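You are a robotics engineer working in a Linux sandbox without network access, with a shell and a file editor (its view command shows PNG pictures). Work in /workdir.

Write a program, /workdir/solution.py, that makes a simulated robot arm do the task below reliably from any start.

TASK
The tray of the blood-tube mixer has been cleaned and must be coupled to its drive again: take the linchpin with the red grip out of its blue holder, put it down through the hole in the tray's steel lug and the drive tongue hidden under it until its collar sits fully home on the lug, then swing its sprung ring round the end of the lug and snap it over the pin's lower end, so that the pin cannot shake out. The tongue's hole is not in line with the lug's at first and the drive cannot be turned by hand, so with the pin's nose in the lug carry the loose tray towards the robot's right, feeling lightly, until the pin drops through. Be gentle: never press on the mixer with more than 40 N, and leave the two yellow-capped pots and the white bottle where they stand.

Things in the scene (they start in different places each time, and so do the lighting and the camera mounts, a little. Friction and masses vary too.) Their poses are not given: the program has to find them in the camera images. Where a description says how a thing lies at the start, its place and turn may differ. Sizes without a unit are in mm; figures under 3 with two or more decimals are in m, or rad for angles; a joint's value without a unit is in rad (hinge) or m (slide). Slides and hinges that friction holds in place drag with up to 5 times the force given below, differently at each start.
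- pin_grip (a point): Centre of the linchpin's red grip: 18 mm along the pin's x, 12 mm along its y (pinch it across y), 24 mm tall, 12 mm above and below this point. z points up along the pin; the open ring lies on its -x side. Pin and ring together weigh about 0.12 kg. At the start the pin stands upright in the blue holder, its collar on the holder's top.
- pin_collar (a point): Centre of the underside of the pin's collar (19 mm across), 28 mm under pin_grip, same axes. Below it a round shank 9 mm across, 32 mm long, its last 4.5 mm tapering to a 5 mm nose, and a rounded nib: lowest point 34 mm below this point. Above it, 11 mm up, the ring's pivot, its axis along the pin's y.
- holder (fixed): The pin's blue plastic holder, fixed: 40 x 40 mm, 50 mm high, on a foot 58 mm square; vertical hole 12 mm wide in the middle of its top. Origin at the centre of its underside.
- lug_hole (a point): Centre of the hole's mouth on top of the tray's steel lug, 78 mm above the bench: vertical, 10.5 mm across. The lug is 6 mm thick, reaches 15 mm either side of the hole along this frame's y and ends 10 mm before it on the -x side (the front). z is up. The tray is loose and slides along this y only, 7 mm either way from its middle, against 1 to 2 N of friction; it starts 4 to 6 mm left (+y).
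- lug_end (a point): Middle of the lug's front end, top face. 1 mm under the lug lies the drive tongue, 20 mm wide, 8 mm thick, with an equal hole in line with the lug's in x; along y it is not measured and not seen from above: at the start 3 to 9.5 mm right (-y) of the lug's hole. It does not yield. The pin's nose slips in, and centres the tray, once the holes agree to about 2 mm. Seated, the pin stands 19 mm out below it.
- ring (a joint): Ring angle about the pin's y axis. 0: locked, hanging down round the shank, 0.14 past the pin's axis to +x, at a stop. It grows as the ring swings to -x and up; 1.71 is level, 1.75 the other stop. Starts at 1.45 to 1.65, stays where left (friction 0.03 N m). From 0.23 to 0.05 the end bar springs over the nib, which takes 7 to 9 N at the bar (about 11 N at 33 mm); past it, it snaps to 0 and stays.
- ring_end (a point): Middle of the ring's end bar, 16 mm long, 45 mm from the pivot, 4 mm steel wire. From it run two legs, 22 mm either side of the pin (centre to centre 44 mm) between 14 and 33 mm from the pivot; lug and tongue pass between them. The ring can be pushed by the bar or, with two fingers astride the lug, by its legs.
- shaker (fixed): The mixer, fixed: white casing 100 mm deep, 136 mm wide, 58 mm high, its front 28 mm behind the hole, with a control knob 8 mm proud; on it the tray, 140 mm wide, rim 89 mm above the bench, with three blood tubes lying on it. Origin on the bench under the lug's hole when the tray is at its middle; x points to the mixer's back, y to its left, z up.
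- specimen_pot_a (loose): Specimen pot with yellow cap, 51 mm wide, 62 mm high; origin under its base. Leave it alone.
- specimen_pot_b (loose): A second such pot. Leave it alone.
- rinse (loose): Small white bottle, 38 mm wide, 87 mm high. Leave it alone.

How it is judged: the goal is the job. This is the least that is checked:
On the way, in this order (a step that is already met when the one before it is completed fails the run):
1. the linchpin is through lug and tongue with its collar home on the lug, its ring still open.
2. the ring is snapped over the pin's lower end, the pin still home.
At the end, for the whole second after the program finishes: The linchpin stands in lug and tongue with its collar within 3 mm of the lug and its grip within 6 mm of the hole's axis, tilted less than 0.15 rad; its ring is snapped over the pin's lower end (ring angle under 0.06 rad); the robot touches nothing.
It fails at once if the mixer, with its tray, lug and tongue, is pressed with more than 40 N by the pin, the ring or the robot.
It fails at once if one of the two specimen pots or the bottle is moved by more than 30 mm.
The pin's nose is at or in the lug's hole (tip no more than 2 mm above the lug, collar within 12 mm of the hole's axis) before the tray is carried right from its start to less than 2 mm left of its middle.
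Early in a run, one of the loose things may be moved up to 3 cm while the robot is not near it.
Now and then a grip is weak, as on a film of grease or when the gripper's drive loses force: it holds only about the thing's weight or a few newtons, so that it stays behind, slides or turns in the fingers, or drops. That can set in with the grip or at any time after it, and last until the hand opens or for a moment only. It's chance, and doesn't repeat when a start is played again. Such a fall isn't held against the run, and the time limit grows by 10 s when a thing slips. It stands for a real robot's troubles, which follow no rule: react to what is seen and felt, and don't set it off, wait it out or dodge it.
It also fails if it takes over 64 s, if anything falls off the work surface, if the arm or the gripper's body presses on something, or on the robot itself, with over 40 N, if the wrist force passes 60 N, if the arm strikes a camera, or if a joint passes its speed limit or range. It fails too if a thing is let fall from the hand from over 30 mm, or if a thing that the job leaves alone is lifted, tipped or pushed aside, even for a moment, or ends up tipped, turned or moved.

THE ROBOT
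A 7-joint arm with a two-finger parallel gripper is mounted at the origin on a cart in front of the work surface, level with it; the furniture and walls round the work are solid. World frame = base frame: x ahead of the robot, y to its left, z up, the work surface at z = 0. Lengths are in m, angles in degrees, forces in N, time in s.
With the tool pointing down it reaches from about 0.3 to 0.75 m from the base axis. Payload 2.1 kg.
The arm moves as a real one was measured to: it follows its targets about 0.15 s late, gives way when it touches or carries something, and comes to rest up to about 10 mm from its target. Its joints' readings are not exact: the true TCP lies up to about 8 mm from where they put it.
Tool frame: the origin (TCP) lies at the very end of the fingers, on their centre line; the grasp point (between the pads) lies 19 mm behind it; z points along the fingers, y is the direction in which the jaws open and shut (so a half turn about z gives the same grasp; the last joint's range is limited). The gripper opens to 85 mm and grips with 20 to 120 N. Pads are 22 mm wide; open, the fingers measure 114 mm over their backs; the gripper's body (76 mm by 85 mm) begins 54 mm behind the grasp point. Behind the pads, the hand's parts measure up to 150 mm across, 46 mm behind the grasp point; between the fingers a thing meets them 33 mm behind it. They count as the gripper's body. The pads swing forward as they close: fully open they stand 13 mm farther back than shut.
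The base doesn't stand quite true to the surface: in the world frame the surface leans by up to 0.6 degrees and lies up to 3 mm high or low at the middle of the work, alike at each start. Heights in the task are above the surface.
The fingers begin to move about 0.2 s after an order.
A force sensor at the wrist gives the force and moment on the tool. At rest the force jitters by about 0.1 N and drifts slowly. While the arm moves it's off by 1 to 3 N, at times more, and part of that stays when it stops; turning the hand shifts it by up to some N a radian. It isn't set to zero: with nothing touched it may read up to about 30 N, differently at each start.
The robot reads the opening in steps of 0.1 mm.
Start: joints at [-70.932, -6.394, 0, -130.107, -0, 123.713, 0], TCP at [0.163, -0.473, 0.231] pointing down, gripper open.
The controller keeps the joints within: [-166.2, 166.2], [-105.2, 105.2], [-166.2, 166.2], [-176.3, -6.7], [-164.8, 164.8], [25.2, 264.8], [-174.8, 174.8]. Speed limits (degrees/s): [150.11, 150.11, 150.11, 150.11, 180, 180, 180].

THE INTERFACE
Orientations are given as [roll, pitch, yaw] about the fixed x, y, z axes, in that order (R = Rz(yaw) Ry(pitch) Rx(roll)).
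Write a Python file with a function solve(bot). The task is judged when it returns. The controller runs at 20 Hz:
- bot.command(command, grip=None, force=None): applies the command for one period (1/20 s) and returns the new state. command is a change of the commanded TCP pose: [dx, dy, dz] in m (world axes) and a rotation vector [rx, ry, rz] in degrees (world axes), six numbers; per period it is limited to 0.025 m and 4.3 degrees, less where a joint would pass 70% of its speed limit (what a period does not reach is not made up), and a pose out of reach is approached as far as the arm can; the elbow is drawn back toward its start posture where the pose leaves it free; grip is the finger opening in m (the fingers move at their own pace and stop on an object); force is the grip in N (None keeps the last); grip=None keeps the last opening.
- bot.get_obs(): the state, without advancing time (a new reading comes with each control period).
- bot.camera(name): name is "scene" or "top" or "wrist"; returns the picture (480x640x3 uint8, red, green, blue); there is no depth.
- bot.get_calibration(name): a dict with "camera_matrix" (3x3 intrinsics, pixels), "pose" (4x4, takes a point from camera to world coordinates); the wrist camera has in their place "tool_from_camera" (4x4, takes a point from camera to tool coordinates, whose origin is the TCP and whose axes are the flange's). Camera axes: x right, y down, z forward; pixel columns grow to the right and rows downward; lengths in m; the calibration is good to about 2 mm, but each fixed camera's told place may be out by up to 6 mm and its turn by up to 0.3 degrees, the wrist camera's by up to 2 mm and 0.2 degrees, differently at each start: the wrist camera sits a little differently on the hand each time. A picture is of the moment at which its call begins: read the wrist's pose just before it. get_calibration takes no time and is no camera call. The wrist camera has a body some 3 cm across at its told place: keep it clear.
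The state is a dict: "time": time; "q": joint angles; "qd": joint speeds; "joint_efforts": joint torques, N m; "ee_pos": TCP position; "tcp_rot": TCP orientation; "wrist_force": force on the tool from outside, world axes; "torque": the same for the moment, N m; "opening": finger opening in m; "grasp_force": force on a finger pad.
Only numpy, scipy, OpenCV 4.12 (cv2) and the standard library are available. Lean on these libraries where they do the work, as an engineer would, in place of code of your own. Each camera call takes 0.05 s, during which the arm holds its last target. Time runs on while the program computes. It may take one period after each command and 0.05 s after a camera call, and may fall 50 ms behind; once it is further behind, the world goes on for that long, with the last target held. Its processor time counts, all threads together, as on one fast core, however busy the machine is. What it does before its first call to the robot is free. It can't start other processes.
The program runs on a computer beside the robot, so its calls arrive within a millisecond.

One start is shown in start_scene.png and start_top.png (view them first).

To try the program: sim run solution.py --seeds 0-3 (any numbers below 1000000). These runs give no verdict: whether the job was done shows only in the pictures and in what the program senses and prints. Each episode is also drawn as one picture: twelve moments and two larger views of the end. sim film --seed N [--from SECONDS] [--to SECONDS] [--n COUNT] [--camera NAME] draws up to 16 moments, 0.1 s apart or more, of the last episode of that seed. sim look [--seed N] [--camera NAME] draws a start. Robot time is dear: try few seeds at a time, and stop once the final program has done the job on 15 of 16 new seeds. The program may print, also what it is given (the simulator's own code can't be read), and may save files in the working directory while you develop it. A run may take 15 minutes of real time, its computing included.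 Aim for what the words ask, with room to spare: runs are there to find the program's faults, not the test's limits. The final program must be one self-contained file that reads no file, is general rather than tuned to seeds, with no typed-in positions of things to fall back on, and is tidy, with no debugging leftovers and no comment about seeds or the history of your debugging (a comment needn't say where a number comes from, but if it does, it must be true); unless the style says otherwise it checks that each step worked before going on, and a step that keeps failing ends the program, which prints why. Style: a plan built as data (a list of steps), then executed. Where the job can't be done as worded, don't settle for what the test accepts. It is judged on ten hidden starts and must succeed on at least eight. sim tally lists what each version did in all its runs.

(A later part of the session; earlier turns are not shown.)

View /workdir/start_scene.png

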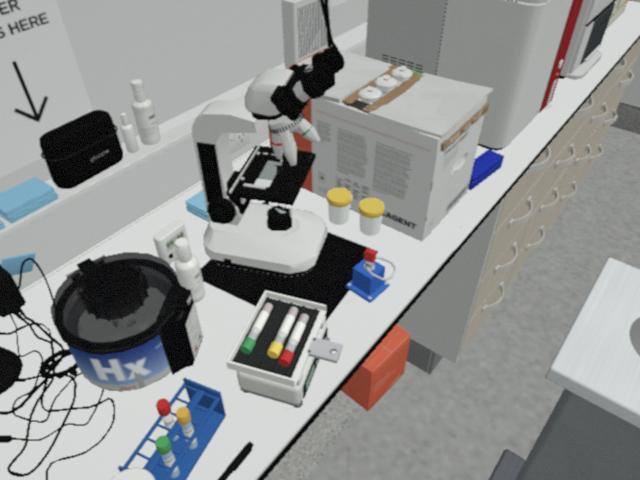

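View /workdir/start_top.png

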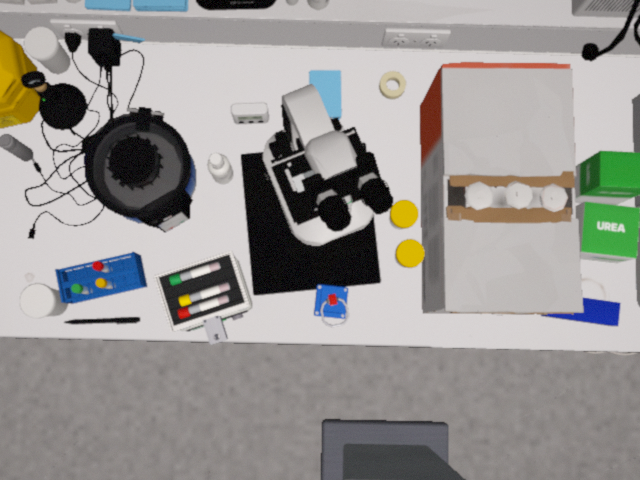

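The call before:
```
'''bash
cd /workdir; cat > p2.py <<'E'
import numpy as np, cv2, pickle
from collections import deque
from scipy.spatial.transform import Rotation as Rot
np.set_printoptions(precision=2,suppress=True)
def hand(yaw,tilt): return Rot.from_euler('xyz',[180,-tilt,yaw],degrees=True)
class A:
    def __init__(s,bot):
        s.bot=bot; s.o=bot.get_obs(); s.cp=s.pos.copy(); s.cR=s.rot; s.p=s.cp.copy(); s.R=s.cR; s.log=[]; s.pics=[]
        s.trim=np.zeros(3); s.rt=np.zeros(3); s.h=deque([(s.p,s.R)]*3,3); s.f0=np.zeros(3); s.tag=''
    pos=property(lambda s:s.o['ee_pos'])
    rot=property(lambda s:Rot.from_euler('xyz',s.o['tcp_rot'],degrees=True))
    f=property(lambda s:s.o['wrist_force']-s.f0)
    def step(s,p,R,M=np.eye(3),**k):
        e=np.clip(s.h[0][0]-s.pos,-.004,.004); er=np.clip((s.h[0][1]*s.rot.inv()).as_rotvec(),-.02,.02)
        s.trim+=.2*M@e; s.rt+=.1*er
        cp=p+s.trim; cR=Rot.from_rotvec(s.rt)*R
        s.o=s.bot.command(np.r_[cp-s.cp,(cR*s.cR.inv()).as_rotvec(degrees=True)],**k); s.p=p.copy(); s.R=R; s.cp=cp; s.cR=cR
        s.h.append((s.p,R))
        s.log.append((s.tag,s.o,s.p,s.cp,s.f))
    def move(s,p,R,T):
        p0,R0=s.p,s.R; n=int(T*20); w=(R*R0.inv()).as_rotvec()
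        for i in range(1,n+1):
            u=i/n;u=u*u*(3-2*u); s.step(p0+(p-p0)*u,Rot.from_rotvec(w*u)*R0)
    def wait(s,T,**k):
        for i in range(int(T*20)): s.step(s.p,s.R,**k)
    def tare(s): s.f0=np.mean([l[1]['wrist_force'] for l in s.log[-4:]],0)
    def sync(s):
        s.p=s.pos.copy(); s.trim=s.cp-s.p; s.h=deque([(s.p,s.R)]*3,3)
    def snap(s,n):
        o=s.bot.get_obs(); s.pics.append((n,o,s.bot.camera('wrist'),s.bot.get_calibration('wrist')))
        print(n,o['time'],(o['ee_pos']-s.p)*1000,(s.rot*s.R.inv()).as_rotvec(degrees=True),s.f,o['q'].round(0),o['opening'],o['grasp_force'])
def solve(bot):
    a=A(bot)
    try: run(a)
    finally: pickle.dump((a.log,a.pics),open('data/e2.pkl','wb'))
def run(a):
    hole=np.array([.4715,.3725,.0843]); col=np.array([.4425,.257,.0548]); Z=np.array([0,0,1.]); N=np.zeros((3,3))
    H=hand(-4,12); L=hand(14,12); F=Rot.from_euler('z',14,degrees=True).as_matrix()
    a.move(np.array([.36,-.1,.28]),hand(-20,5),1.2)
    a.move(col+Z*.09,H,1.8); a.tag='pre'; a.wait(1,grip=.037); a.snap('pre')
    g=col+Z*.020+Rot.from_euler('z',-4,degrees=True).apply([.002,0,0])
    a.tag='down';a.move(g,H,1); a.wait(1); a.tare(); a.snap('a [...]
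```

View /workdir/m.png

```text
seed 0: ran (27.85 s)
  peaks (forces smoothed over 0.04 s; joint_speed as a share of its limit): {'wrist_N': 23.46, 'joint_speed': 0.7}
  printed:
    pre 4.0 [5.41 0.83 0.45] [-0.01 -0.57 -0.58] [  1.3    6.69 -12.78] [   1.   -2.   31. -142.  -13.  150.   48.] 0.036974 0.0
    at 6.05 [1.7  0.59 0.94] [ 0.13 -0.47 -0.57] [-0.23  0.08 -0.04] [  17.    8.   12. -143.  -25.  160.   57.] 0.036974 0.0
    closed 7.1 [-1.47 -1.21  2.16] [ 0.05 -0.07  0.  ] [0.03 0.3  0.06] [  22.    7.    8. -144.  -23.  160.   55.] 0.010374000000000001 60.08289635181427
    lift 8.45 [-0.57 -1.17  5.64] [-0.08 -0.26  0.01] [-0.48 -0.02 -1.04] [  26.    1.    6. -143.  -16.  153.   49.] 0.010374000000000001 59.93881702423096
    hover 11.6 [ 1.54  1.82 -0.56] [-0.3   0.26  0.45] [-0.04  0.04  0.18] [  36.   11.    4. -125.  -10.  146.   33.] 0.010374000000000001 59.89636301994324
    depth 0.009122188705602566
    touch 13.4 [-1.46 -0.31  0.38] [ 0.22 -0.12  0.03] [-0.98 -0.03  4.06] [  38.   12.    1. -127.  -10.  150.   34.] 0.010374000000000001 60.51159739494324
    dropped 14.6 [-0.11 -0.28 -1.82] [ 0.16  0.21 -0.85] [-4.29  0.35  1.25] [  39.   12.    0. -127.  -10.  150.   34.] 0.010374000000000001 60.21299600601196
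    depth 0.03408872094042134
    home 16.15 [ 4.58 -0.17  2.84] [ 0.15  0.15 -0.1 ] [-3.16 -1.99  8.19] [  40.   15.   -1. -128.  -10.  153.   33.] 0.010374000000000001 61.0055673122406
    seat [ 0.03 -4.22 -0.09]
    open 16.9 [ 0.08  0.3  -3.56] [ 0.26 -0.13  0.09] [0.3  0.08 1.32] [  41.   15.   -2. -128.  -10.  154.   33.] 0.036974 0.0
    ready 18.55 [ 0.06 -1.35  4.22] [ 0.99 -0.6  -0.59] [0.03 0.03 0.07] [  59.    8.  -23. -139.  -90.  170.  111.] 0.036974 0.0
    mid 21.2 [-1.61 -1.44  0.37] [-0.1  -0.03 -0.22] [-4.18 -3.25  2.72] [  42.   18.   -6. -132. -102.  168.  122.] 0.036974 2.6559057645499706
    snap 24.1 [-14.57  -3.67  -0.11] [-0.14  0.3  -0.11] [-15.89 -14.52   5.57] [  36.   20.    0. -130. -100.  167.  119.] 0.036974 8.705975264310837
    off 25.45 [ 9.55 12.88  0.13] [ 0.29 -0.32  0.63] [-0.    0.11 -0.23] [  35.   17.    3. -133. -105.  165.  125.] 0.036974 0.0
    off2 26.5 [-4.78 -4.26  7.28] [-0.13 -0.37 -0.38] [-0.21 -0.12 -0.13] [  35.    6.    4. -142.  -93.  165.  114.] 0.036974 0.0
seed 0 drawn, picture: /workdir/pics/film_3_0.png
1 run
pre 3.05 [ -46.2 -101.9   53.6] [-9.9 -3.1  6.9] [12.7 12.8  1.5] [  3.4   5.9 -12.5] [-179.8  -11.7   -4.1] 85.4 0
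pre 3.15 [-44.1 -98.5  50.8] [-12.   -6.6   9.7] [8.7 8.2 5.9] [  3.6   6.1 -13.2] [-179.5  -11.3   -4.1] 85.4 0
pre 3.25 [-43.8 -98.8  50.5] [-12.3  -6.2  10. ] [6.5 7.4 7.8] [  3.1   5.5 -12.5] [-179.5  -11.3   -4.1] 79.8 0
pre 3.35 [-43.8 -98.8  50.5] [-12.3  -6.3  10. ] [4.6 6.2 9.4] [  2.9   5.6 -12.6] [-179.5  -11.3   -4.1] 66.2 0
pre 3.45 [-43.4 -98.9  51.5] [-12.7  -6.1   9. ] [ 2.2  5.2 10. ] [  3.    5.8 -12.6] [-179.6  -11.5   -4. ] 51.6 0
pre 3.55 [-43.4 -99.8  53.1] [-12.6  -5.3   7.4] [ 0.3  4.8 10. ] [  3.3   5.7 -13. ] [-179.7  -11.8   -4. ] 37.5 0
pre 3.65 [ -44.6 -101.2   54.6] [-11.5  -3.9   5.9] [-0.5  5.1 10.1] [  3.    5.8 -13.1] [-179.9  -12.1   -4. ] 37.0 0
pre 3.75 [ -46.3 -102.5   56.4] [-9.8 -2.6  4.1] [-0.7  5.2  9.9] [  3.2   5.9 -13. ] [-180.   -12.3   -4.2] 37.0 0
pre 3.85 [ -48.1 -103.7   58.3] [-8.  -1.4  2.2] [-0.8  5.2  9.5] [  3.4   5.8 -12.8] [180.  -12.4  -4.5] 37.0 0
pre 3.95 [ -49.8 -104.9   60.1] [-6.3 -0.2  0.4] [-1.   5.7  8.3] [  3.2   6.1 -12.9] [-180.   -12.5   -4.6] 37.0 0
down 4.10 [ -52.4 -106.6   62.1] [-3.7  1.6 -2.1] [-0.   7.3  5.9] [  3.2   5.6 -12.7] [-180.   -12.6   -4.5] 37.0 0
down 4.20 [ -54.  -107.1   62.4] [-2.   2.  -6.1] [0.3 8.4 1.1] [  3.4   5.6 -12.3] [-180.   -12.6   -4.5] 37.0 0
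down 4.30 [ -56.4 -107.1   60.7] [  0.6   2.  -11.1] [ 2.3  9.2 -5. ] [  3.4   5.6 -12.1] [179.9 -12.4  -4.4] 37.0 0
down 4.40 [ -60.7 -107.7   57. ] [  5.1   2.5 -16.3] [  7.4  10.6 -11.8] [  2.8   6.2 -12.4] [179.6 -12.   -4.2] 37.0 0
down 4.50 [ -64.5 -108.1   51.5] [  9.3   2.8 -20.8] [ 13.4  12.  -17.9] [  2.9   5.8 -12.4] [179.5 -11.6  -3.9] 37.0 0
down 4.60 [ -65.2 -108.5   43.1] [ 10.2   3.1 -22.8] [ 16.3  13.5 -21.5] [  3.2   5.9 -12.1] [179.4 -11.6  -3.6] 37.0 0
down 4.70 [ -64.  -108.5   31.3] [  9.3   3.  -21. ] [ 17.3  14.5 -21.3] [  2.8   5.1 -12. ] [179.4 -11.7  -3.4] 37.0 0
down 4.80 [ -63.1 -107.8   17.5] [  8.6   2.3 -16. ] [ 18.6  15.  -17.9] [  2.5   5.4 -13.1] [179.6 -11.7  -3.4] 37.0 0
down 4.90 [ -61.6 -106.7    4.7] [  7.3   1.1 -10. ] [ 19.2  14.9 -13.4] [  3.1   5.2 -12.7] [179.8 -11.6  -3.5] 37.0 0
down 5.00 [ -58.9 -105.2   -5.3] [ 4.8 -0.5 -3.7] [18.4 13.8 -8.1] [  3.3   5.3 -12.9] [-180.   -11.7   -3.6] 37.0 0
down 5.10 [ -56.  -103.8  -12.4] [ 1.8 -1.9  2.9] [17.  12.1 -1.2] [  2.5   6.1 -13.7] [-179.9  -11.7   -3.7] 37.0 0
down 5.20 [ -53.2 -103.1  -15.8] [-1.  -2.6  6.3] [14.6 10.6  3.6] [  2.9   5.5 -13.4] [-179.8  -11.8   -3.9] 37.0 0
down 5.30 [ -50.6 -103.2  -15.3] [-3.6 -2.5  5.8] [11.3  9.6  4.8] [  3.1   5.5 -12.5] [-179.8  -11.9   -3.9] 37.0 0
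down 5.40 [ -48.9 -103.5  -14.5] [-5.3 -2.2  5. ] [7.9 9.  5.6] [  3.    6.1 -12.7] [-179.8  -12.1   -4. ] 37.0 0
down 5.50 [ -48.6 -104.   -14.7] [-5.5 -1.6  5.2] [5.9 8.6 7.3] [  2.8   5.7 -12.7] [-179.9  -12.2   -4. ] 37.0 0
down 5.60 [ -48.6 -104.5  -14.8] [-5.6 -1.2  5.3] [4.  8.4 9. ] [  2.9   5.8 -12.8] [180.  -12.2  -3.9] 37.0 0
down 5.70 [ -48.1 -104.8  -14. ] [-6.1 -0.9  4.5] [1.7 8.1 9.8] [  3.1   5.8 -12.8] [179.9 -12.3  -3.9] 37.0 0
down 5.80 [ -48.3 -105.   -12.5] [-5.8 -0.7  3. ] [ 0.2  7.8 10. ] [  3.4   5.8 -12.7] [180.  -12.4  -4.1] 37.0 0
down 5.90 [ -49.6 -105.1  -10.9] [-4.5 -0.5  1.4] [-0.3  7.6  9.4] [  3.1   5.4 -12.5] [-179.9  -12.5   -4.5] 37.0 0
down 6.00 [ -51.4 -105.3   -9.2] [-2.7 -0.4 -0.3] [-0.1  7.6  8.1] [  3.6   6.  -12.5] [-179.8  -12.5   -4.6] 37.0 0
close 6.15 [ -54.3 -106.    -7.7] [ 0.1  0.3 -1.8] [2.2 8.1 6.5] [-0.3  0.1 -0.1] [-179.8  -12.4   -4.6] 37.0 0
close 6.25 [ -55.4 -106.2   -7.4] [ 1.2  0.5 -2.1] [3.3 8.4 6.2] [-0.4  0.  -0.2] [-179.9  -12.4   -4.5] 37.0 0
close 6.35 [ -55.6 -106.4   -7.4] [ 1.4  0.7 -2.1] [3.5 8.5 6.2] [-0.   0.2 -0.1] [-179.9  -12.3   -4.4] 31.1 0
close 6.45 [ -55.6 -106.5   -7.5] [ 1.4  0.8 -2. ] [3.6 8.7 6.3] [-0.1  0.1 -0.4] [-179.9  -12.2   -4.3] 16.2 0
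close 6.55 [ -55.5 -106.5   -7. ] [ 1.3  0.8 -2.5] [3.4 8.7 5.8] [-0.3 -0.  -1. ] [-179.9  -12.2   -4.3] 10.4 60
close 6.65 [ -55.8 -106.5   -7.3] [ 1.6  0.8 -2.2] [3.8 8.7 6.1] [ 0.   0.1 -0.4] [-179.9  -12.2   -4.2] 10.4 60
close 6.75 [ -55.9 -106.5   -7.3] [ 1.7  0.9 -2.2] [3.8 8.7 6.2] [0.2 0.2 0.2] [-179.9  -12.1   -4.1] 10.4 60
close 6.85 [ -55.8 -106.5   -7.3] [ 1.7  0.8 -2.2] [3.8 8.7 6.1] [0.2 0.1 0.2] [-179.9  -12.1   -4.1] 10.4 60
close 6.95 [ -55.9 -106.5   -7.3] [ 1.7  0.8 -2.2] [3.8 8.7 6.1] [0.1 0.2 0.2] [-179.9  -12.1   -4. ] 10.4 60
close 7.05 [ -55.9 -106.5   -7.3] [ 1.7  0.8 -2.2] [3.8 8.7 6.1] [0.1 0.1 0.1] [-179.9  -12.1   -4. ] 10.4 60
lift 7.20 [ -55.9 -106.5   -7.3] [ 1.7  0.8 -1.9] [4.1 8.8 6. ] [0.1 0.2 0. ] [-179.9  -12.1   -4. ] 10.4 60
lift 7.30 [ -55.9 -106.5   -7.3] [1.8 0.8 0.6] [4.9 9.1 7.5] [0.1 0.2 0. ] [-180.   -12.1   -4. ] 10.4 60
lift 7.40 [ -55.9 -106.4   -7.2] [1.7 0.7 4.8] [ 5.6  9.3 11.2] [-0.2  0.1 -1.2] [-179.9  -12.    -4. ] 10.4 60
lift 7.50 [ -55.6 -105.8   -6.3] [1.4 0.1 9.5] [ 5.9  9.  16.4] [-0.3  0.1 -1.7] [-179.8  -12.    -4. ] 10.4 60
lift 7.60 [ -54.3 -105.1   -2.7] [ 0.2 -0.5 12.4] [ 5.1  8.3 20.9] [-2.1 -1.1 -2.5] [-179.6  -12.1   -4. ] 10.4 60
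lift 7.70 [ -53.8 -105.9    2.7] [-0.3  0.2 13.7] [ 4.6  8.9 23.8] [-2.8 -0.5 -2.7] [-179.5  -12.1   -4.1] 10.4 60
lift 7.80 [ -54.  -105.8   10.4] [-0.2  0.1 12.4] [ 4.6  8.9 24.1] [-2.2 -0.6 -2.1] [-179.6  -12.2   -4.1] 10.4 60
lift 7.90 [ -54.  -105.8   19.8] [-0.2  0.1  8.7] [ 4.6  9.  22. ] [-2.1 -0.1 -1.4] [-179.7  -12.2   -4. ] 10.4 60
lift 8.00 [ -51.8 -104.5   30.4] [-2.4 -1.2  2.3] [ 2.1  7.6 16.4] [-0.7  0.1 -0.8] [-179.5  -12.7   -4. ] 10.4 60
lift 8.10 [ -50.7 -103.9   38.9] [-3.5 -1.7 -3.7] [-0.1  6.5  9.2] [ 0.1  0.3 -0.3] [-179.4  -12.9   -4. ] 10.4 60
lift 8.20 [ -51.7 -104.6   42.7] [-2.5 -1.1 -7.2] [-0.5  6.5  4. ] [-0.5  0.3 -0.6] [-179.6  -12.8   -4. ] 10.4 60
lift 8.30 [ -53.  -105.4   42.7] [-1.2 -0.3 -7.2] [0.  7.  2.4] [ 0.1 -0.  -1.3] [-179.8  -12.5   -4. ] 10.4 60
lift 8.40 [ -54.4 -106.3   41.7] [ 0.3  0.6 -6.2] [1.1 7.9 1.9] [-0.2 -0.1 -0.9] [180.  -12.3  -4. ] 10.4 60
lift 8.55 [ -56.1 -107.1   40.2] [ 1.9  1.4 -3.6] [3.  8.9 2.9] [-0.2 -0.  -1.4] [179.9 -12.2  -4. ] 10.4 60
lift 8.65 [ -56.5 -107.    39.9] [2.4 1.4 4.3] [4.3 9.5 9.1] [-0.2 -0.2 -1.3] [179.8 -12.1  -4. ] 10.4 60
lift 8.75 [ -56.3 -106.4   40.3] [ 2.1  0.7 15.2] [ 5.   9.3 19.4] [-0.2 -0.  -1.7] [180.  -12.1  -4. ] 10.4 60
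lift 8.85 [ -53.9 -105.2   44.7] [-0.3 -0.4 22.2] [ 3.2  8.3 27.9] [-0.9  0.4 -3. ] [-179.9  -12.1   -4. ] 10.4 60
lift 8.95 [ -50.4 -104.5   55.6] [-3.8 -1.2 18.8] [-0.7  7.3 26.1] [-1.2 -0.3 -2.2] [-179.8  -12.2   -4.1] 10.4 60
carry 9.05 [ -48.7 -104.5   69.3] [-5.2 -0.6  6.2] [-3.8  7.3 15.1] [-0.4 -0.2 -0.3] [-179.9  -12.3   -4.1] 10.4 60
carry 9.15 [ -50.5 -104.9   79. ] [-1.3  3.7 -3.4] [-1.7 11.2  6.5] [-0.  -0.3 -0.2] [180.  -12.3  -4. ] 10.4 60
carry 9.25 [ -52.5 -103.8   82.5] [ 4.4  9.8 -6.8] [ 3.1 17.5  1.5] [-0.3 -0.5 -0.3] [179.8 -12.2  -3.6] 10.4 60
carry 9.35 [-53.9 -99.5  82.4] [11.  15.3 -6.5] [10.3 24.2  0.3] [ 0.  -0.6 -1.3] [179.8 -12.1  -2.8] 10.4 60
carry 9.45 [-54.6 -92.4  82.3] [17.7 19.8 -6.3] [19.  29.8 -1.1] [-1.  -0.6 -0.8] [179.8 -12.1  -1.4] 10.4 60
carry 9.55 [-50.7 -81.7  83. ] [20.6 21.7 -6.8] [23.8 32.9 -3.2] [-0.7 -0.6 -1.5] [179.9 -12.1   0.4] 10.4 60
carry 9.65 [-43.3 -68.9  83.1] [19.9 21.9 -6.6] [25.1 34.3 -4.7] [-0.1 -1.3 -0.7] [180.  -12.2   2.5] 10.4 60
carry 9.75 [-34.4 -54.9  81.5] [17.7 20.6 -4.8] [24.8 34.1 -4.5] [-0.7 -0.7 -1. ] [-179.9  -12.1    4.8] 10.4 60
carry 9.85 [-25.1 -40.6  79. ] [14.5 17.9 -2.2] [23.5 32.6 -3.4] [-0.8 -0.3 -0.7] [-179.9  -12.1    7.2] 10.4 60
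carry 9.95 [-15.9 -26.8  76.6] [10.4 13.8  0.3] [21.4 29.7 -1.5] [-0.8  0.3 -1.7] [-179.8  -12.1    9.5] 10.4 60
carry 10.05 [ -7.2 -14.3  74.9] [5.5 8.5 2.2] [18.1 25.5  0.6] [-0.4  0.7 -1.7] [-179.7  -12.2   11.6] 10.4 60
carry 10.15 [ 0.5 -4.3 74. ] [-0.1  2.4  3.2] [12.8 19.7  2.5] [-0.2  0.7 -1.9] [-179.6  -12.3   13.3] 10.4 60
carry 10.25 [ 5.7  2.4 73.9] [-5.  -3.7  2.7] [ 6.7 12.7  3.4] [-1.   0.4 -1.2] [-179.7  -12.2   14.5] 10.4 60
carry 10.35 [ 7.6  5.  74.2] [-6.9 -6.3 -1.1] [2.8 8.9 0.8] [-0.4 -0.4 -1.2] [-179.8  -12.1   15.1] 10.4 60
carry 10.45 [ 6.9  4.6 73.7] [-6.2 -5.9 -5.4] [ 1.6  8.1 -2.8] [-0.7 -0.4 -1.2] [-180.   -11.9   15.3] 10.4 60
carry 10.55 [ 5.4  3.9 71.8] [-4.7 -5.2 -7.1] [ 1.2  7.7 -5.1] [-0.3 -0.5 -0.4] [179.9 -11.6  15.3] 10.4 60
carry 10.65 [ 2.2  2.3 67.5] [-1.6 -3.6 -3.4] [ 2.9  8.  -2.8] [-0.4 -0.9 -0.7] [179.7 -11.2  15.3] 10.4 60
carry 10.75 [-1.   0.2 63.3] [ 1.6 -1.5  0.8] [5.8 8.8 0.6] [-1.  -0.9 -1. ] [179.4 -10.7  15.4] 10.4 60
carry 10.85 [-2.6 -1.6 61.2] [3.2 0.3 3. ] [ 8.3 10.2  3.4] [-1.1 -0.7 -1.5] [179.2 -10.5  15.3] 10.4 60
carry 10.95 [-2.4 -2.8 60.8] [3.  1.5 3.3] [ 9.4 11.7  5. ] [-0.5 -0.6 -1. ] [179.2 -10.5  15.2] 10.4 60
carry 11.05 [-1.6 -3.3 61.1] [2.2 2.1 3.1] [ 9.8 12.9  6.1] [-0.4 -0.5 -1.2] [179.2 -10.6  15.2] 10.4 60
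carry 11.15 [-0.5 -3.  61.6] [1.1 1.7 2.6] [ 9.4 13.4  6.8] [-1.  -0.5 -1.4] [179.3 -10.8  15.2] 10.4 60
carry 11.25 [ 0.6 -2.1 62.3] [0.1 0.8 1.9] [ 8.7 13.   7. ] [-0.8 -0.5 -1.1] [179.4 -11.1  15.1] 10.4 60
carry 11.35 [ 1.4 -1.1 62.8] [-0.7 -0.2  1.3] [ 7.9 12.3  7.2] [-1.  -0.5 -1.2] [179.6 -11.3  15. ] 10.4 60
carry 11.45 [ 1.9 -0.2 63.2] [-1.3 -1.   1. ] [ 7.  11.3  7.3] [-0.9 -0.6 -1.5] [179.7 -11.5  14.8] 10.4 60
carry 11.55 [ 2.4  0.  63.5] [-1.7 -1.3  0.7] [ 6.  10.5  7.4] [-0.8 -0.4 -1.2] [179.7 -11.6  14.6] 10.4 60
touch 11.70 [ 2.9 -0.1 63.7] [-2.3 -1.2 -0. ] [ 4.7 10.1  6.9] [-0.  -0.1  0.2] [179.8 -11.7  14.3] 10.4 60
touch 11.80 [ 3.1 -0.3 63.7] [-2.5 -1.  -1.1] [3.5 9.8 6. ] [ 0.2 -0.   0.3] [179.8 -11.8  14.2] 10.4 60
touch 11.90 [ 2.9 -0.5 63.2] [-2.2 -0.8 -1.5] [2.8 9.7 5.5] [ 0.4 -0.2  0.3] [179.8 -11.8  14.2] 10.4 60
touch 12.00 [ 2.  -0.8 62. ] [-1.4 -0.5 -1.3] [2.8 9.7 5.5] [ 0.3 -0.2  0.1] [179.8 -11.8  14.1] 10.4 60
touch 12.10 [ 1.  -1.1 60.6] [-0.3 -0.2 -0.9] [3.4 9.9 5.8] [ 0.2 -0.   0.1] [179.9 -11.8  14.1] 10.4 60
touch 12.20 [ 0.2 -1.4 59.3] [ 0.5  0.1 -0.7] [ 4.2 10.1  6.1] [ 0.2 -0.2  0.4] [179.9 -11.9  14. ] 10.4 60
touch 12.30 [-0.2 -1.6 58.4] [ 0.9  0.3 -0.8] [ 4.8 10.3  6.1] [0.1 0.2 0.1] [180.  -11.9  14. ] 10.4 60
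touch 12.40 [-0.3 -1.7 57.9] [ 1.   0.4 -1.3] [ 5.3 10.6  5.7] [-0.   0.3  0.3] [180. -12.  14.] 10.4 60
touch 12.50 [-0.3 -1.9 57.6] [ 1.   0.6 -2. ] [ 5.7 10.9  4.8] [0.3 0.2 0.4] [180. -12.  14.] 10.4 60
touch 12.60 [-0.5 -2.  57.3] [ 1.1  0.7 -2.6] [ 6.2 11.3  3.7] [0.4 0.2 0.5] [-180.  -12.   14.] 10.4 60
touch 12.70 [-0.8 -2.1 56.8] [ 1.4  0.8 -3.1] [ 7.  11.7  2.5] [ 0.2 -0.   0.3] [-180.   -12.1   14. ] 10.4 60
touch 12.80 [-1.1 -2.2 56.2] [ 1.8  0.9 -3.5] [ 8.  12.1  1.2] [0.2 0.3 0.4] [-180.   -12.1   14. ] 10.4 60
touch 12.90 [-1.6 -2.4 55.5] [ 2.2  1.1 -3.8] [ 9.2 12.7 -0.1] [0.2 0.1 0.3] [-180.   -12.1   14. ] 10.4 60
touch 13.00 [-1.9 -2.6 54.8] [ 2.6  1.3 -4.1] [10.5 13.4 -1.5] [ 0.2 -0.2  0.4] [-180.   -12.1   14. ] 10.4 60
touch 13.10 [-1.9 -2.5 53.5] [ 2.5  1.2 -3.9] [11.4 13.8 -2.5] [0.4 0.2 0.4] [-180.   -12.1   14. ] 10.4 60
touch 13.20 [-1.6 -2.3 51.3] [ 2.2  1.  -2.6] [12.1 14.1 -2.3] [0.1 0.4 0.9] [-179.9  -12.1   14. ] 10.4 60
touch 13.30 [-1.3 -1.4 48.9] [ 1.9  0.1 -1.3] [12.7 13.5 -1.5] [0.2 0.1 0.2] [-179.8  -12.1   14. ] 10.4 60
touch 13.40 [-0.8 -1.2 47. ] [ 1.5 -0.1 -0.4] [13.  13.3 -0.6] [-1.   0.2  4.1] [-179.8  -12.2   14. ] 10.4 61
sweep 13.55 [-0.6 -1.  47.2] [ 1.3 -0.7 -0.5] [13.3 12.6 -0.7] [-1.4  0.2  3.1] [-179.8  -12.2   13.9] 10.4 60
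sweep 13.65 [-0.6 -1.1 47.2] [ 1.2 -1.  -0.7] [13.8 12.2 -0.9] [-1.5  0.6  2.7] [-179.8  -12.2   13.9] 10.4 60
sweep 13.75 [-0.5 -1.1 47.2] [ 1.1 -1.4 -0.9] [14.2 11.5 -1.1] [-1.9  0.8  3. ] [-179.7  -12.2   13.8] 10.4 60
sweep 13.85 [-0.4 -1.2 47.2] [ 1.  -1.7 -1. ] [14.5 10.8 -1.2] [-2.3  1.   3.4] [-179.7  -12.2   13.7] 10.4 60
sweep 13.95 [-0.3 -1.3 47.2] [ 1. -2. -1.] [14.9 10.  -1.2] [-2.8  1.4  3.5] [-179.7  -12.2   13.7] 10.4 60
sweep 14.05 [-0.2 -1.5 47.2] [ 0.9 -2.2 -1. ] [15.1  9.  -1.2] [-3.   1.9  3.6] [-179.6  -12.1   13.6] 10.4 60
sweep 14.15 [-0.1 -1.7 47.2] [ 0.8 -2.4 -0.9] [15.4  8.1 -1.1] [-3.3  2.2  3.7] [-179.6  -12.1   13.5] 10.4 60
sweep 14.25 [ 0.1 -2.2 47.2] [ 0.5 -2.2 -0.9] [15.4  7.5 -1. ] [-4.2  1.8  3.9] [-179.6  -12.1   13.4] 10.4 60
sweep 14.35 [ 0.4 -2.9 47. ] [ 0.3 -2.  -0.6] [15.4  7.  -0.8] [-5.   1.7  3.8] [-179.6  -12.1   13.3] 10.4 60
sweep 14.45 [ 0.4 -3.9 46.1] [ 0.2 -1.4  0.1] [15.4  7.  -0.1] [-4.8  1.4  1.6] [-179.6  -12.    13.3] 10.4 60
sweep 14.55 [ 0.4 -5.5 44.2] [ 0.2 -0.2  1.5] [15.5  7.9  1.3] [-4.   1.3  1.3] [-179.8  -11.9   13.1] 10.4 60
home 14.70 [ 0.5 -6.7 43. ] [-0.3  0.9  1.5] [15.   9.1  1.3] [-4.2  1.4  1.6] [-179.8  -11.8   13.1] 10.4 60
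home 14.80 [ 0.4 -6.7 42.9] [-1.   1.2 -0.2] [14.3  9.3 -0.4] [-4.   1.3  2.2] [-179.9  -11.8   13.2] 10.4 60
home 14.90 [ 0.3 -6.5 42.5] [-1.6  1.3 -1.5] [13.7  9.4 -1.7] [-3.   1.4  1.4] [-179.9  -11.8   13.3] 10.4 60
home 15.00 [-0.3 -6.4 41. ] [-1.6  1.5 -1.9] [13.7  9.6 -2.1] [-1.3  1.5  0.6] [-180.   -11.6   13.4] 10.4 60
home 15.10 [-0.2 -6.3 39. ] [-1.9  1.7 -1.8] [13.4  9.8 -2. ] [-1.   1.8  1.1] [-180.   -11.6   13.5] 10.4 60
home 15.20 [-0.2 -6.1 36.6] [-2.2  1.8 -1.4] [13.1 10.  -1.6] [-1.1  1.   0.7] [180.  -11.6  13.6] 10.4 60
home 15.30 [-0.  -6.  34.4] [-2.5  1.9 -1.1] [12.8 10.1 -1.3] [-1.2  0.8  0.6] [180.  -11.6  13.6] 10.4 60
home 15.40 [-0.1 -5.9 32.2] [-2.7  1.9 -1. ] [12.6 10.1 -1.2] [-1.1  0.4  0.8] [180.  -11.5  13.7] 10.4 60
home 15.50 [-0.1 -5.9 30.2] [-2.9  2.  -0.9] [12.5 10.2 -1.1] [-0.9  0.3  0.9] [-180.   -11.6   13.7] 10.4 60
home 15.60 [-0.2 -5.8 28.2] [-3.   2.  -0.9] [12.3 10.2 -1. ] [-0.6 -0.1  0.6] [-179.9  -11.6   13.7] 10.4 60
home 15.70 [-0.3 -5.8 26.2] [-3.   1.9 -0.9] [12.3 10.1 -1.1] [-0.5  0.2  0.6] [-179.9  -11.7   13.8] 10.4 60
home 15.80 [-0.3 -5.8 24.3] [-3.   1.9 -1. ] [12.3 10.1 -1.2] [-0.4  0.4  0.5] [-179.8  -11.8   13.8] 10.4 60
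home 15.90 [-0.3 -5.7 22.3] [-3.1  1.9 -1. ] [12.3 10.1 -1.2] [-0.3  0.1  0.4] [-179.8  -11.8   13.8] 10.4 60
home 16.00 [-0.2 -5.5 22.2] [-3.6  1.6 -2.1] [11.8  9.8 -2.3] [-3.  -1.   6.4] [-179.8  -11.9   13.8] 10.4 61
home 16.10 [-0.3 -5.5 22.1] [-4.1  1.4 -2.7] [11.2  9.6 -2.9] [-3.2 -1.1  7.6] [-179.8  -11.9   13.8] 10.4 61
open 16.25 [-0.3 -5.2 22.1] [ 0.  -0.2  0. ] [10.9  9.2 -3. ] [-3.8 -1.3  9.1] [-179.8  -11.9   13.9] 10.4 61
open 16.35 [-0.3 -5.1 22. ] [ 0.  -0.4  0. ] [11.   8.9 -3. ] [-3.9 -1.2  9.2] [-179.8  -12.    13.9] 10.4 61
open 16.45 [-0.5 -5.2 21.5] [ 0.2 -0.3  0.6] [11.1  8.9 -2.4] [-0.2  0.1  1.7] [-179.8  -12.    13.9] 16.4 0
open 16.55 [-0.6 -5.6 19.4] [0.3 0.1 2.7] [11.4  9.2  0.1] [-0.   0.1  1.3] [-179.8  -12.    14. ] 31.1 0
open 16.65 [-0.3 -5.9 18.3] [0.  0.5 3.8] [11.2  9.6  2.5] [0.1 0.  1.1] [-179.8  -12.1   14. ] 37.0 0
open 16.75 [-0.1 -5.8 18.4] [-0.2  0.3  3.7] [10.9  9.7  3.9] [0.1 0.2 1.3] [-179.8  -12.2   14. ] 37.0 0
open 16.85 [-0.2 -5.4 18.4] [-0.2 -0.1  3.7] [10.9  9.4  5.3] [0.2 0.  1.4] [-179.8  -12.2   14. ] 37.0 0
back 17.00 [ 0.4 -4.6 19.1] [-0.9 -0.8  3. ] [10.   8.5  6.1] [ 0.1 -0.1  1.4] [-179.7  -12.3   14.1] 37.0 0
back 17.10 [ 0.9 -4.3 19.7] [-3.6 -1.   2.8] [7.1 8.  7. ] [0.4 0.  1.6] [-179.8  -12.3   14.1] 37.0 0
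back 17.20 [ 2.1 -4.  20.2] [-8.4 -1.2  2.8] [1.4 7.3 8. ] [ 0.7 -0.4  1.3] [-180.   -12.8   14.7] 37.0 0
back 17.30 [ 2.7 -3.7 20.5] [-13.9  -1.3   3.4] [-5.9  6.5  9.4] [0.8 0.2 1.4] [179.6 -14.2  15.2] 37.0 0
back 17.40 [-0.3 -4.1 19.9] [-16.5  -0.8   4.8] [-10.4   6.   12. ] [0.8 0.2 0.9] [179.1 -16.6  15.4] 37.0 0
back 17.50 [-6.3 -5.1 20.3] [-16.3   0.4   5.4] [-12.1   6.3  14.2] [0.9 0.6 0.7] [178.5 -19.9  15.7] 37.0 0
back 17.60 [-14.2  -6.3  22.1] [-14.    1.9   4.4] [-11.5   7.4  14.8] [ 0.3  0.5 -0.3] [178.1 -23.5  15.8] 37.0 0
back 17.70 [-22.4  -7.2  25. ] [-10.6   2.8   2.3] [-9.6  8.8 13.9] [-0.8  0.1  0.7] [178.1 -26.7  15.8] 37.0 0
back 17.80 [-29.7  -7.3  27.9] [-6.9  3.1 -0. ] [-7.4 10.  12. ] [ 0.6 -0.5  1.5] [178.2 -29.6  15.7] 37.0 0
back 17.90 [-36.6  -6.3  29.7] [-2.2  2.2 -1.4] [-3.7 10.2 10.2] [0.4 0.5 0.5] [178.5 -32.2  15.4] 37.0 0
back 18.00 [-42.4  -3.5  29.9] [ 3.4 -0.6 -1.6] [2.3 8.  9.3] [-0.8  0.6  0.2] [179.3 -34.2  14.9] 37.0 0
back 18.10 [-45.2  -2.5  29.2] [ 6.2 -1.6 -0.9] [6.5 6.7 9.4] [-0.4 -0.1  0.4] [-179.9  -35.1   14.3] 37.0 0
back 18.20 [-45.   -2.7  29.5] [ 6.  -1.4 -1.2] [7.9 6.5 8.8] [-0.1 -0.3  0.1] [-179.5  -35.4   13.7] 37.0 0
back 18.30 [-43.   -3.1  30.9] [ 4.  -1.  -2.6] [7.5 6.5 6.8] [ 0.8 -0.   0.7] [-179.3  -35.7   13.4] 37.0 0
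back 18.40 [-40.8  -4.4  32. ] [ 1.7  0.3 -3.7] [6.6 7.6 4.5] [0.7 0.1 0.8] [-179.1  -35.8   13.1] 37.0 0
back 18.50 [-39.5  -5.3  32.5] [ 0.5  1.2 -4.2] [5.8 8.7 2.4] [ 0.5 -0.1  0.7] [-179.   -35.8   12.9] 37.0 0
swing 18.65 [-39.5  -5.1  32.2] [ 0.5  1.  -4.4] [6.  9.  0.7] [-0.1  0.2 -0.3] [-178.9  -35.7   12.8] 37.0 0
swing 18.75 [-39.9  -4.6  31.9] [ 0.8  0.5 -7. ] [ 6.6  8.9 -3.6] [-0.  -0.   0.2] [-178.8  -35.7   12.8] 37.0 0
swing 18.85 [-40.5  -4.5  29.9] [ 1.5  0.4 -9.9] [ 7.6  9.  -8. ] [-0.1  0.4  0.2] [-178.9  -35.5   12.9] 37.0 0
swing 18.95 [-41.3  -5.1  25.1] [  2.3   1.  -10.5] [  9.1   9.7 -10.3] [0.2 0.4 0. ] [-179.5  -35.2   13.5] 37.0 0
swing 19.05 [-41.5  -6.   18.2] [ 2.5  1.9 -8.5] [10.2 11.2 -9.8] [-0.3 -0.3  0.2] [179.9 -35.   14. ] 37.0 0
swing 19.15 [-41.   -6.4  10.8] [ 2.   2.3 -4.1] [10.7 12.4 -6.6] [-0.6 -0.5  0.1] [179.5 -34.9  14.3] 37.0 0
swing 19.25 [-39.9  -5.4   4.6] [0.9 1.3 1.7] [10.3 12.2 -0.9] [-3.8  1.   2.3] [179.4 -34.9  14.5] 37.0 2
swing 19.35 [-40.   -2.3   1.6] [ 1.  -1.8  2.7] [10.7  9.3  1.2] [-4.4 -1.9  2.3] [179.6 -34.9  14.5] 37.0 3
swing 19.45 [-39.8  -2.7   0.8] [ 0.8 -1.4  1.6] [10.9  9.   1.7] [-4.9 -0.8  2.9] [179.7 -34.8  14.3] 37.0 3
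swing 19.55 [-39.7  -3.    0.6] [ 0.9 -1.1 -0.1] [11.3  8.8  1.2] [-4.5 -0.5  2.5] [179.8 -34.9  14.2] 37.0 3
swing 19.65 [-39.7  -3.1   0.4] [ 1.2 -1.  -1.9] [11.9  8.5  0. ] [-4.5 -0.2  2.7] [180.  -34.9  14.2] 37.0 3
swing 19.75 [-39.6  -3.4   0.2] [ 1.6 -0.7 -3.5] [12.7  8.4 -1.8] [-4.7 -0.1  2.7] [-179.9  -34.9   14.1] 37.0 2
swing 19.85 [-39.4  -3.6  -0.6] [ 2.  -0.5 -4.5] [13.5  8.3 -3.6] [-4.7 -0.2  2.5] [-179.8  -34.9   14.1] 37.0 2
swing 19.95 [-38.8  -3.9  -2.5] [ 2.1 -0.2 -4.4] [14.2  8.5 -4.6] [-4.5 -0.4  2.8] [-179.8  -34.9   14.1] 37.0 2
swing 20.05 [-37.8  -4.3  -5.4] [ 1.9  0.2 -3.3] [14.6  8.9 -4.5] [-4.3 -0.3  2.1] [-179.8  -34.9   14.1] 37.0 2
swing 20.15 [-36.3  -4.6  -8.5] [ 1.4  0.5 -1.9] [14.5  9.2 -3.5] [-3.9 -0.5  2.6] [-179.9  -34.8   14.1] 37.0 2
swing 20.25 [-34.6  -4.7 -11.3] [ 0.7  0.6 -0.7] [13.9  9.5 -2.3] [-4.4 -0.5  2.8] [-180.   -34.9   14. ] 37.0 2
swing 20.35 [-33.1  -4.7 -13.4] [ 0.4  0.6 -0.2] [13.4  9.8 -1.4] [-4.5 -0.7  2.8] [180.  -34.9  14. ] 37.0 3
swing 20.45 [-32.   -4.7 -14.8] [ 0.6  0.6 -0.3] [13.2 10.  -0.9] [-4.5 -0.8  2.7] [179.9 -34.9  14. ] 37.0 3
swing 20.55 [-31.   -4.8 -15.8] [ 0.9  0.7 -0.6] [13.3 10.4 -0.7] [-4.5 -1.1  2.6] [179.9 -35.   14. ] 37.0 3
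swing 20.65 [-30.1  -4.8 -16.8] [ 1.5  0.7 -1. ] [13.7 10.7 -0.8] [-4.4 -1.2  2.4] [179.9 -35.   13.9] 37.0 3
swing 20.75 [-29.   -4.9 -17.7] [ 1.9  0.8 -1.2] [14.3 11.1 -1. ] [-4.8 -1.2  2.2] [179.9 -35.   13.9] 37.0 3
swing 20.85 [-27.8  -5.  -18.8] [ 2.3  0.9 -1.2] [14.8 11.4 -1. ] [-4.7 -1.4  2.8] [179.9 -35.   13.9] 37.0 3
swing 20.95 [-26.2  -4.9 -19.9] [ 2.4  0.8 -1.1] [15.2 11.8 -1. ] [-5.1 -1.6  2.4] [179.9 -35.   13.9] 37.0 3
swing 21.05 [-24.3  -5.  -21. ] [ 2.3  0.9 -0.9] [15.4 12.2 -0.8] [-5.1 -1.7  2.4] [179.8 -35.   13.9] 37.0 3
swing 21.15 [-22.3  -5.1 -22.1] [ 2.   1.  -0.5] [15.3 12.7 -0.4] [-4.7 -1.8  2.5] [179.8 -35.   13.9] 37.0 3
snap 21.30 [-19.2  -5.1 -23.3] [0.3 1.  0.4] [13.7 13.1  0.6] [-4.9 -1.8  2.4] [179.9 -35.   13.8] 37.0 3
snap 21.40 [-17.7  -5.1 -23.8] [-0.2  1.   0.7] [13.2 13.4  1.3] [-4.9 -2.4  2.7] [180.  -35.   13.6] 37.0 3
snap 21.50 [-16.8  -5.  -23.9] [-0.1  0.9  0.7] [13.2 13.8  1.6] [-5.2 -2.8  2.3] [-179.9  -35.    13.5] 37.0 3
snap 21.60 [-16.1  -5.  -23.9] [0.2 0.9 0.7] [13.6 14.1  1.9] [-5.2 -3.   2.1] [-179.8  -35.1   13.4] 37.0 3
snap 21.70 [-15.5  -4.9 -24. ] [0.6 0.8 0.6] [13.9 14.4  2.1] [-5.6 -3.3  1.9] [-179.8  -35.1   13.3] 37.0 3
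snap 21.80 [-14.7  -4.9 -24.1] [0.8 0.8 0.6] [14.1 14.7  2.4] [-5.4 -3.3  1.8] [-179.7  -35.1   13.2] 37.0 3
snap 21.90 [-13.8  -4.8 -24.1] [0.9 0.7 0.6] [14.2 14.9  2.6] [-5.6 -3.6  1.8] [-179.6  -35.1   13. ] 37.0 3
snap 22.00 [-13.1  -4.8 -24.3] [1.2 0.7 0.6] [14.6 15.1  3. ] [-6.5 -3.8  2.1] [-179.6  -35.1   13.1] 37.0 3
snap 22.10 [-12.9  -4.8 -24.5] [2.  0.7 0.7] [15.3 15.4  3.4] [-7.3 -4.3  2.3] [-179.6  -35.    13.2] 37.0 4
snap 22.20 [-12.7  -4.9 -24.5] [2.8 0.8 0.6] [16.2 15.8  3.6] [-7.9 -4.4  1.9] [-179.7  -35.    13.5] 37.0 4
snap 22.30 [-12.5  -4.9 -24.5] [3.6 0.8 0.6] [17.  16.1  3.8] [-8.4 -4.5  1.9] [-179.8  -35.    13.7] 37.0 4
snap 22.40 [-12.3  -4.9 -24.7] [4.4 0.8 0.6] [17.7 16.5  4.2] [-8.9 -4.8  1.9] [-179.9  -34.9   13.9] 37.0 4
snap 22.50 [-11.9  -4.9 -24.8] [5.  0.8 0.7] [18.4 16.8  4.5] [-9.3 -5.1  1.8] [-180.   -34.9   14.1] 37.0 5
snap 22.60 [-11.4  -4.9 -25. ] [5.5 0.8 0.7] [18.9 17.1  4.9] [-9.4 -5.1  1.5] [180.  -34.9  14.2] 37.0 4
snap 22.70 [ -9.4  -4.8 -24.5] [4.5 0.7 0.1] [17.9 17.3  4.6] [-6.2 -4.3  1.5] [179.9 -35.1  14.3] 37.0 3
snap 22.80 [ -7.4  -4.8 -24.6] [3.5 0.7 0.1] [16.8 17.6  4.5] [-7.4 -4.6  0.8] [179.7 -35.2  14.4] 37.0 3
snap 22.90 [ -7.   -4.6 -25. ] [4.1 0.5 0.5] [17.4 17.6  5. ] [-10.2  -6.    2.6] [179.7 -35.1  14.5] 37.0 5
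snap 23.00 [ -6.9  -4.6 -24.9] [5.  0.5 0.3] [18.3 17.8  5. ] [-11.   -6.3   2.6] [179.7 -35.1  14.4] 37.0 5
snap 23.10 [ -6.8  -4.6 -24.9] [5.9 0.5 0.1] [19.3 18.   5. ] [-11.8  -6.4   2.5] [179.8 -35.   14.4] 37.0 6
snap 23.20 [ -6.8  -4.6 -25. ] [6.9 0.5 0.1] [20.2 18.3  5.1] [-12.3  -6.5   2.6] [179.8 -34.9  14.3] 37.0 6
snap 23.30 [ -6.7  -4.7 -25. ] [7.8 0.6 0.1] [21.2 18.8  5.1] [-12.6  -6.6   2.8] [179.8 -34.9  14.2] 37.0 6
snap 23.40 [ -6.7  -4.5 -25.1] [8.8 0.4 0. ] [22.1 19.1  5.1] [-13.2  -6.9   3. ] [179.9 -34.8  14.2] 37.0 6
snap 23.50 [ -6.5  -4.5 -25.2] [9.7 0.4 0. ] [23.  19.6  5.1] [-14.   -7.1   3.3] [179.9 -34.8  14.1] 37.0 7
snap 23.60 [ -6.4  -4.5 -25.3] [10.5  0.4  0. ] [23.9 20.2  5.2] [-14.7  -7.7   3.8] [179.9 -34.7  14.1] 37.0 7
snap 23.70 [ -6.3  -4.4 -25.4] [11.5  0.3  0. ] [24.8 20.7  5.2] [-15.7  -8.2   4.2] [180.  -34.7  14. ] 37.0 7
snap 23.80 [ -6.2  -4.3 -25.5] [12.4  0.2  0. ] [25.7 21.4  5.3] [-16.3  -8.7   4.5] [180.  -34.7  14. ] 37.0 8
snap 23.90 [ -6.1  -4.3 -25.6] [13.3  0.2  0.1] [26.6 22.2  5.4] [-17.2  -9.2   4.9] [180.  -34.7  14. ] 37.0 8
snap 24.00 [ -6.   -4.2 -25.7] [14.1  0.1  0.1] [27.5 22.9  5.5] [-18.2  -9.8   5.2] [180.  -34.7  13.9] 37.0 8
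snap 24.10 [ -5.9  -4.1 -25.9] [15.   0.   0.1] [28.4 23.7  5.6] [-18.9 -10.3   5.6] [179.9 -34.7  13.9] 37.0 9
off 24.25 [ -5.8  -4.1 -26. ] [-1.3 -0.1  0.1] [27.1 23.7  5.8] [-19.6 -10.8   6.2] [179.9 -34.7  13.9] 37.0 9
off 24.35 [ -5.8  -4.  -26. ] [-4.3 -0.1  0.2] [24.  23.6  5.8] [-19.6 -11.3   6.2] [179.9 -34.7  13.9] 37.0 9
off 24.45 [ -5.9  -3.9 -26.1] [-8.7 -0.2  0.3] [18.8 23.5  6. ] [-18.8 -11.8   6.7] [179.8 -34.7  14. ] 37.0 8
off 24.55 [ -6.2  -3.8 -26.4] [-13.8  -0.4   0.5] [12.  23.1  6.4] [-14.6 -10.1   6.6] [179.6 -34.8  14.1] 37.0 7
off 24.65 [ -7.   -1.8 -26.4] [-18.9  -2.3   0.5] [ 5.  20.3  6.6] [-7.6 -7.   2.2] [179.5 -34.9  14.3] 37.0 4
off 24.75 [ -7.4  -0.6 -26.5] [-24.5  -3.5   0.6] [-2.5 17.9  6.9] [-2.3 -6.9  1.2] [179.2 -35.3  14.6] 37.0 4
off 24.85 [ -7.9   0.2 -26.6] [-29.4  -4.4   0.7] [-9.4 15.9  7.3] [ 3.7 -4.8 -0.3] [179.2 -35.7  14.8] 37.0 3
off 24.95 [ -8.2   0.8 -26.7] [-33.5  -4.9   0.9] [-15.4  14.2   7.7] [ 6.  -5.5  0.3] [179.2 -36.1  14.8] 37.0 3
off 25.05 [-11.    0.8 -27. ] [-33.8  -5.    1.2] [-17.6  13.    8.4] [ 5.8 -5.1  0.2] [179.3 -36.2  14.7] 37.0 2
off 25.15 [-18.4   2.5 -28.1] [-27.5  -6.7   2.2] [-13.2  10.1  10. ] [-0.3 -0.9  0.3] [179.6 -35.9  14.6] 37.0 0
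off 25.25 [-28.6   7.5 -29.2] [-17.3 -11.6   3.3] [-5.   4.  12.1] [-0.4 -0.6 -0.1] [-179.9  -35.4   14.7] 37.0 0
off 25.35 [-32.8   8.2 -28. ] [-13.1 -12.4   2.1] [-2.7  2.1 12.2] [-0.9  0.3 -0.2] [-179.8  -35.3   14.6] 37.0 0
off 25.45 [-33.5   6.  -25.7] [-12.4 -10.2  -0.1] [-4.   3.1 10.6] [ 0.   0.1 -0.2] [-179.8  -35.4   14.5] 37.0 0
off 25.60 [-35.1   2.9 -23.8] [-11.3  -7.    0.1] [-4.8  5.1 10.5] [ 0.2 -0.5 -0.3] [-179.8  -35.4   14.3] 37.0 0
off 25.70 [-36.9   2.3 -23.2] [-11.   -6.4   5.2] [-6.4  4.5 14.8] [-0.1 -0.1 -0.2] [-179.8  -35.4   14.3] 37.0 0
off 25.80 [-38.9   2.2 -21.1] [-11.   -6.3  11. ] [-8.4  3.5 20.7] [-0.2 -0.1 -0.9] [-179.7  -35.4   14.3] 37.0 0
off 25.90 [-41.    2.2 -15.7] [-11.   -6.3  14.1] [-10.4   2.3  25.2] [ 0.1  0.1 -1.1] [-179.3  -35.6   13.7] 37.0 0
off 26.00 [-43.2   2.   -6.6] [-10.8  -6.1  12.8] [-12.1   1.4  25.5] [-0.4  0.1 -0.5] [-179.2  -35.7   13.2] 37.0 0
off 26.10 [-45.8   1.    4.7] [-9.5 -5.1  7.2] [-12.8   1.2  21.5] [ 0.3 -0.2  0.6] [-179.3  -35.8   13.1] 37.0 0
off 26.20 [-49.4  -1.   15.2] [-6.5 -3.2 -1.1] [-11.7   2.   13.3] [-0.2 -0.2 -0.5] [-179.5  -35.9   13.1] 37.0 0
off 26.30 [-53.7  -3.3  22.1] [-2.2 -0.8 -8. ] [-9.2  3.4  5. ] [0.2 0.2 0.3] [-179.7  -35.8   13.3] 37.0 0
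off 26.40 [-58.3  -5.6  23.5] [ 2.4  1.5 -9.3] [-5.   5.6  2. ] [ 0.1 -0.8  0.5] [180.  -35.6  13.6] 37.0 0
off 26.50 [-61.6  -7.1  21.4] [ 5.7  3.  -7.3] [-0.4  7.8  2.4] [-0.2 -0.1 -0.1] [179.7 -35.3  13.8] 37.0 0
```

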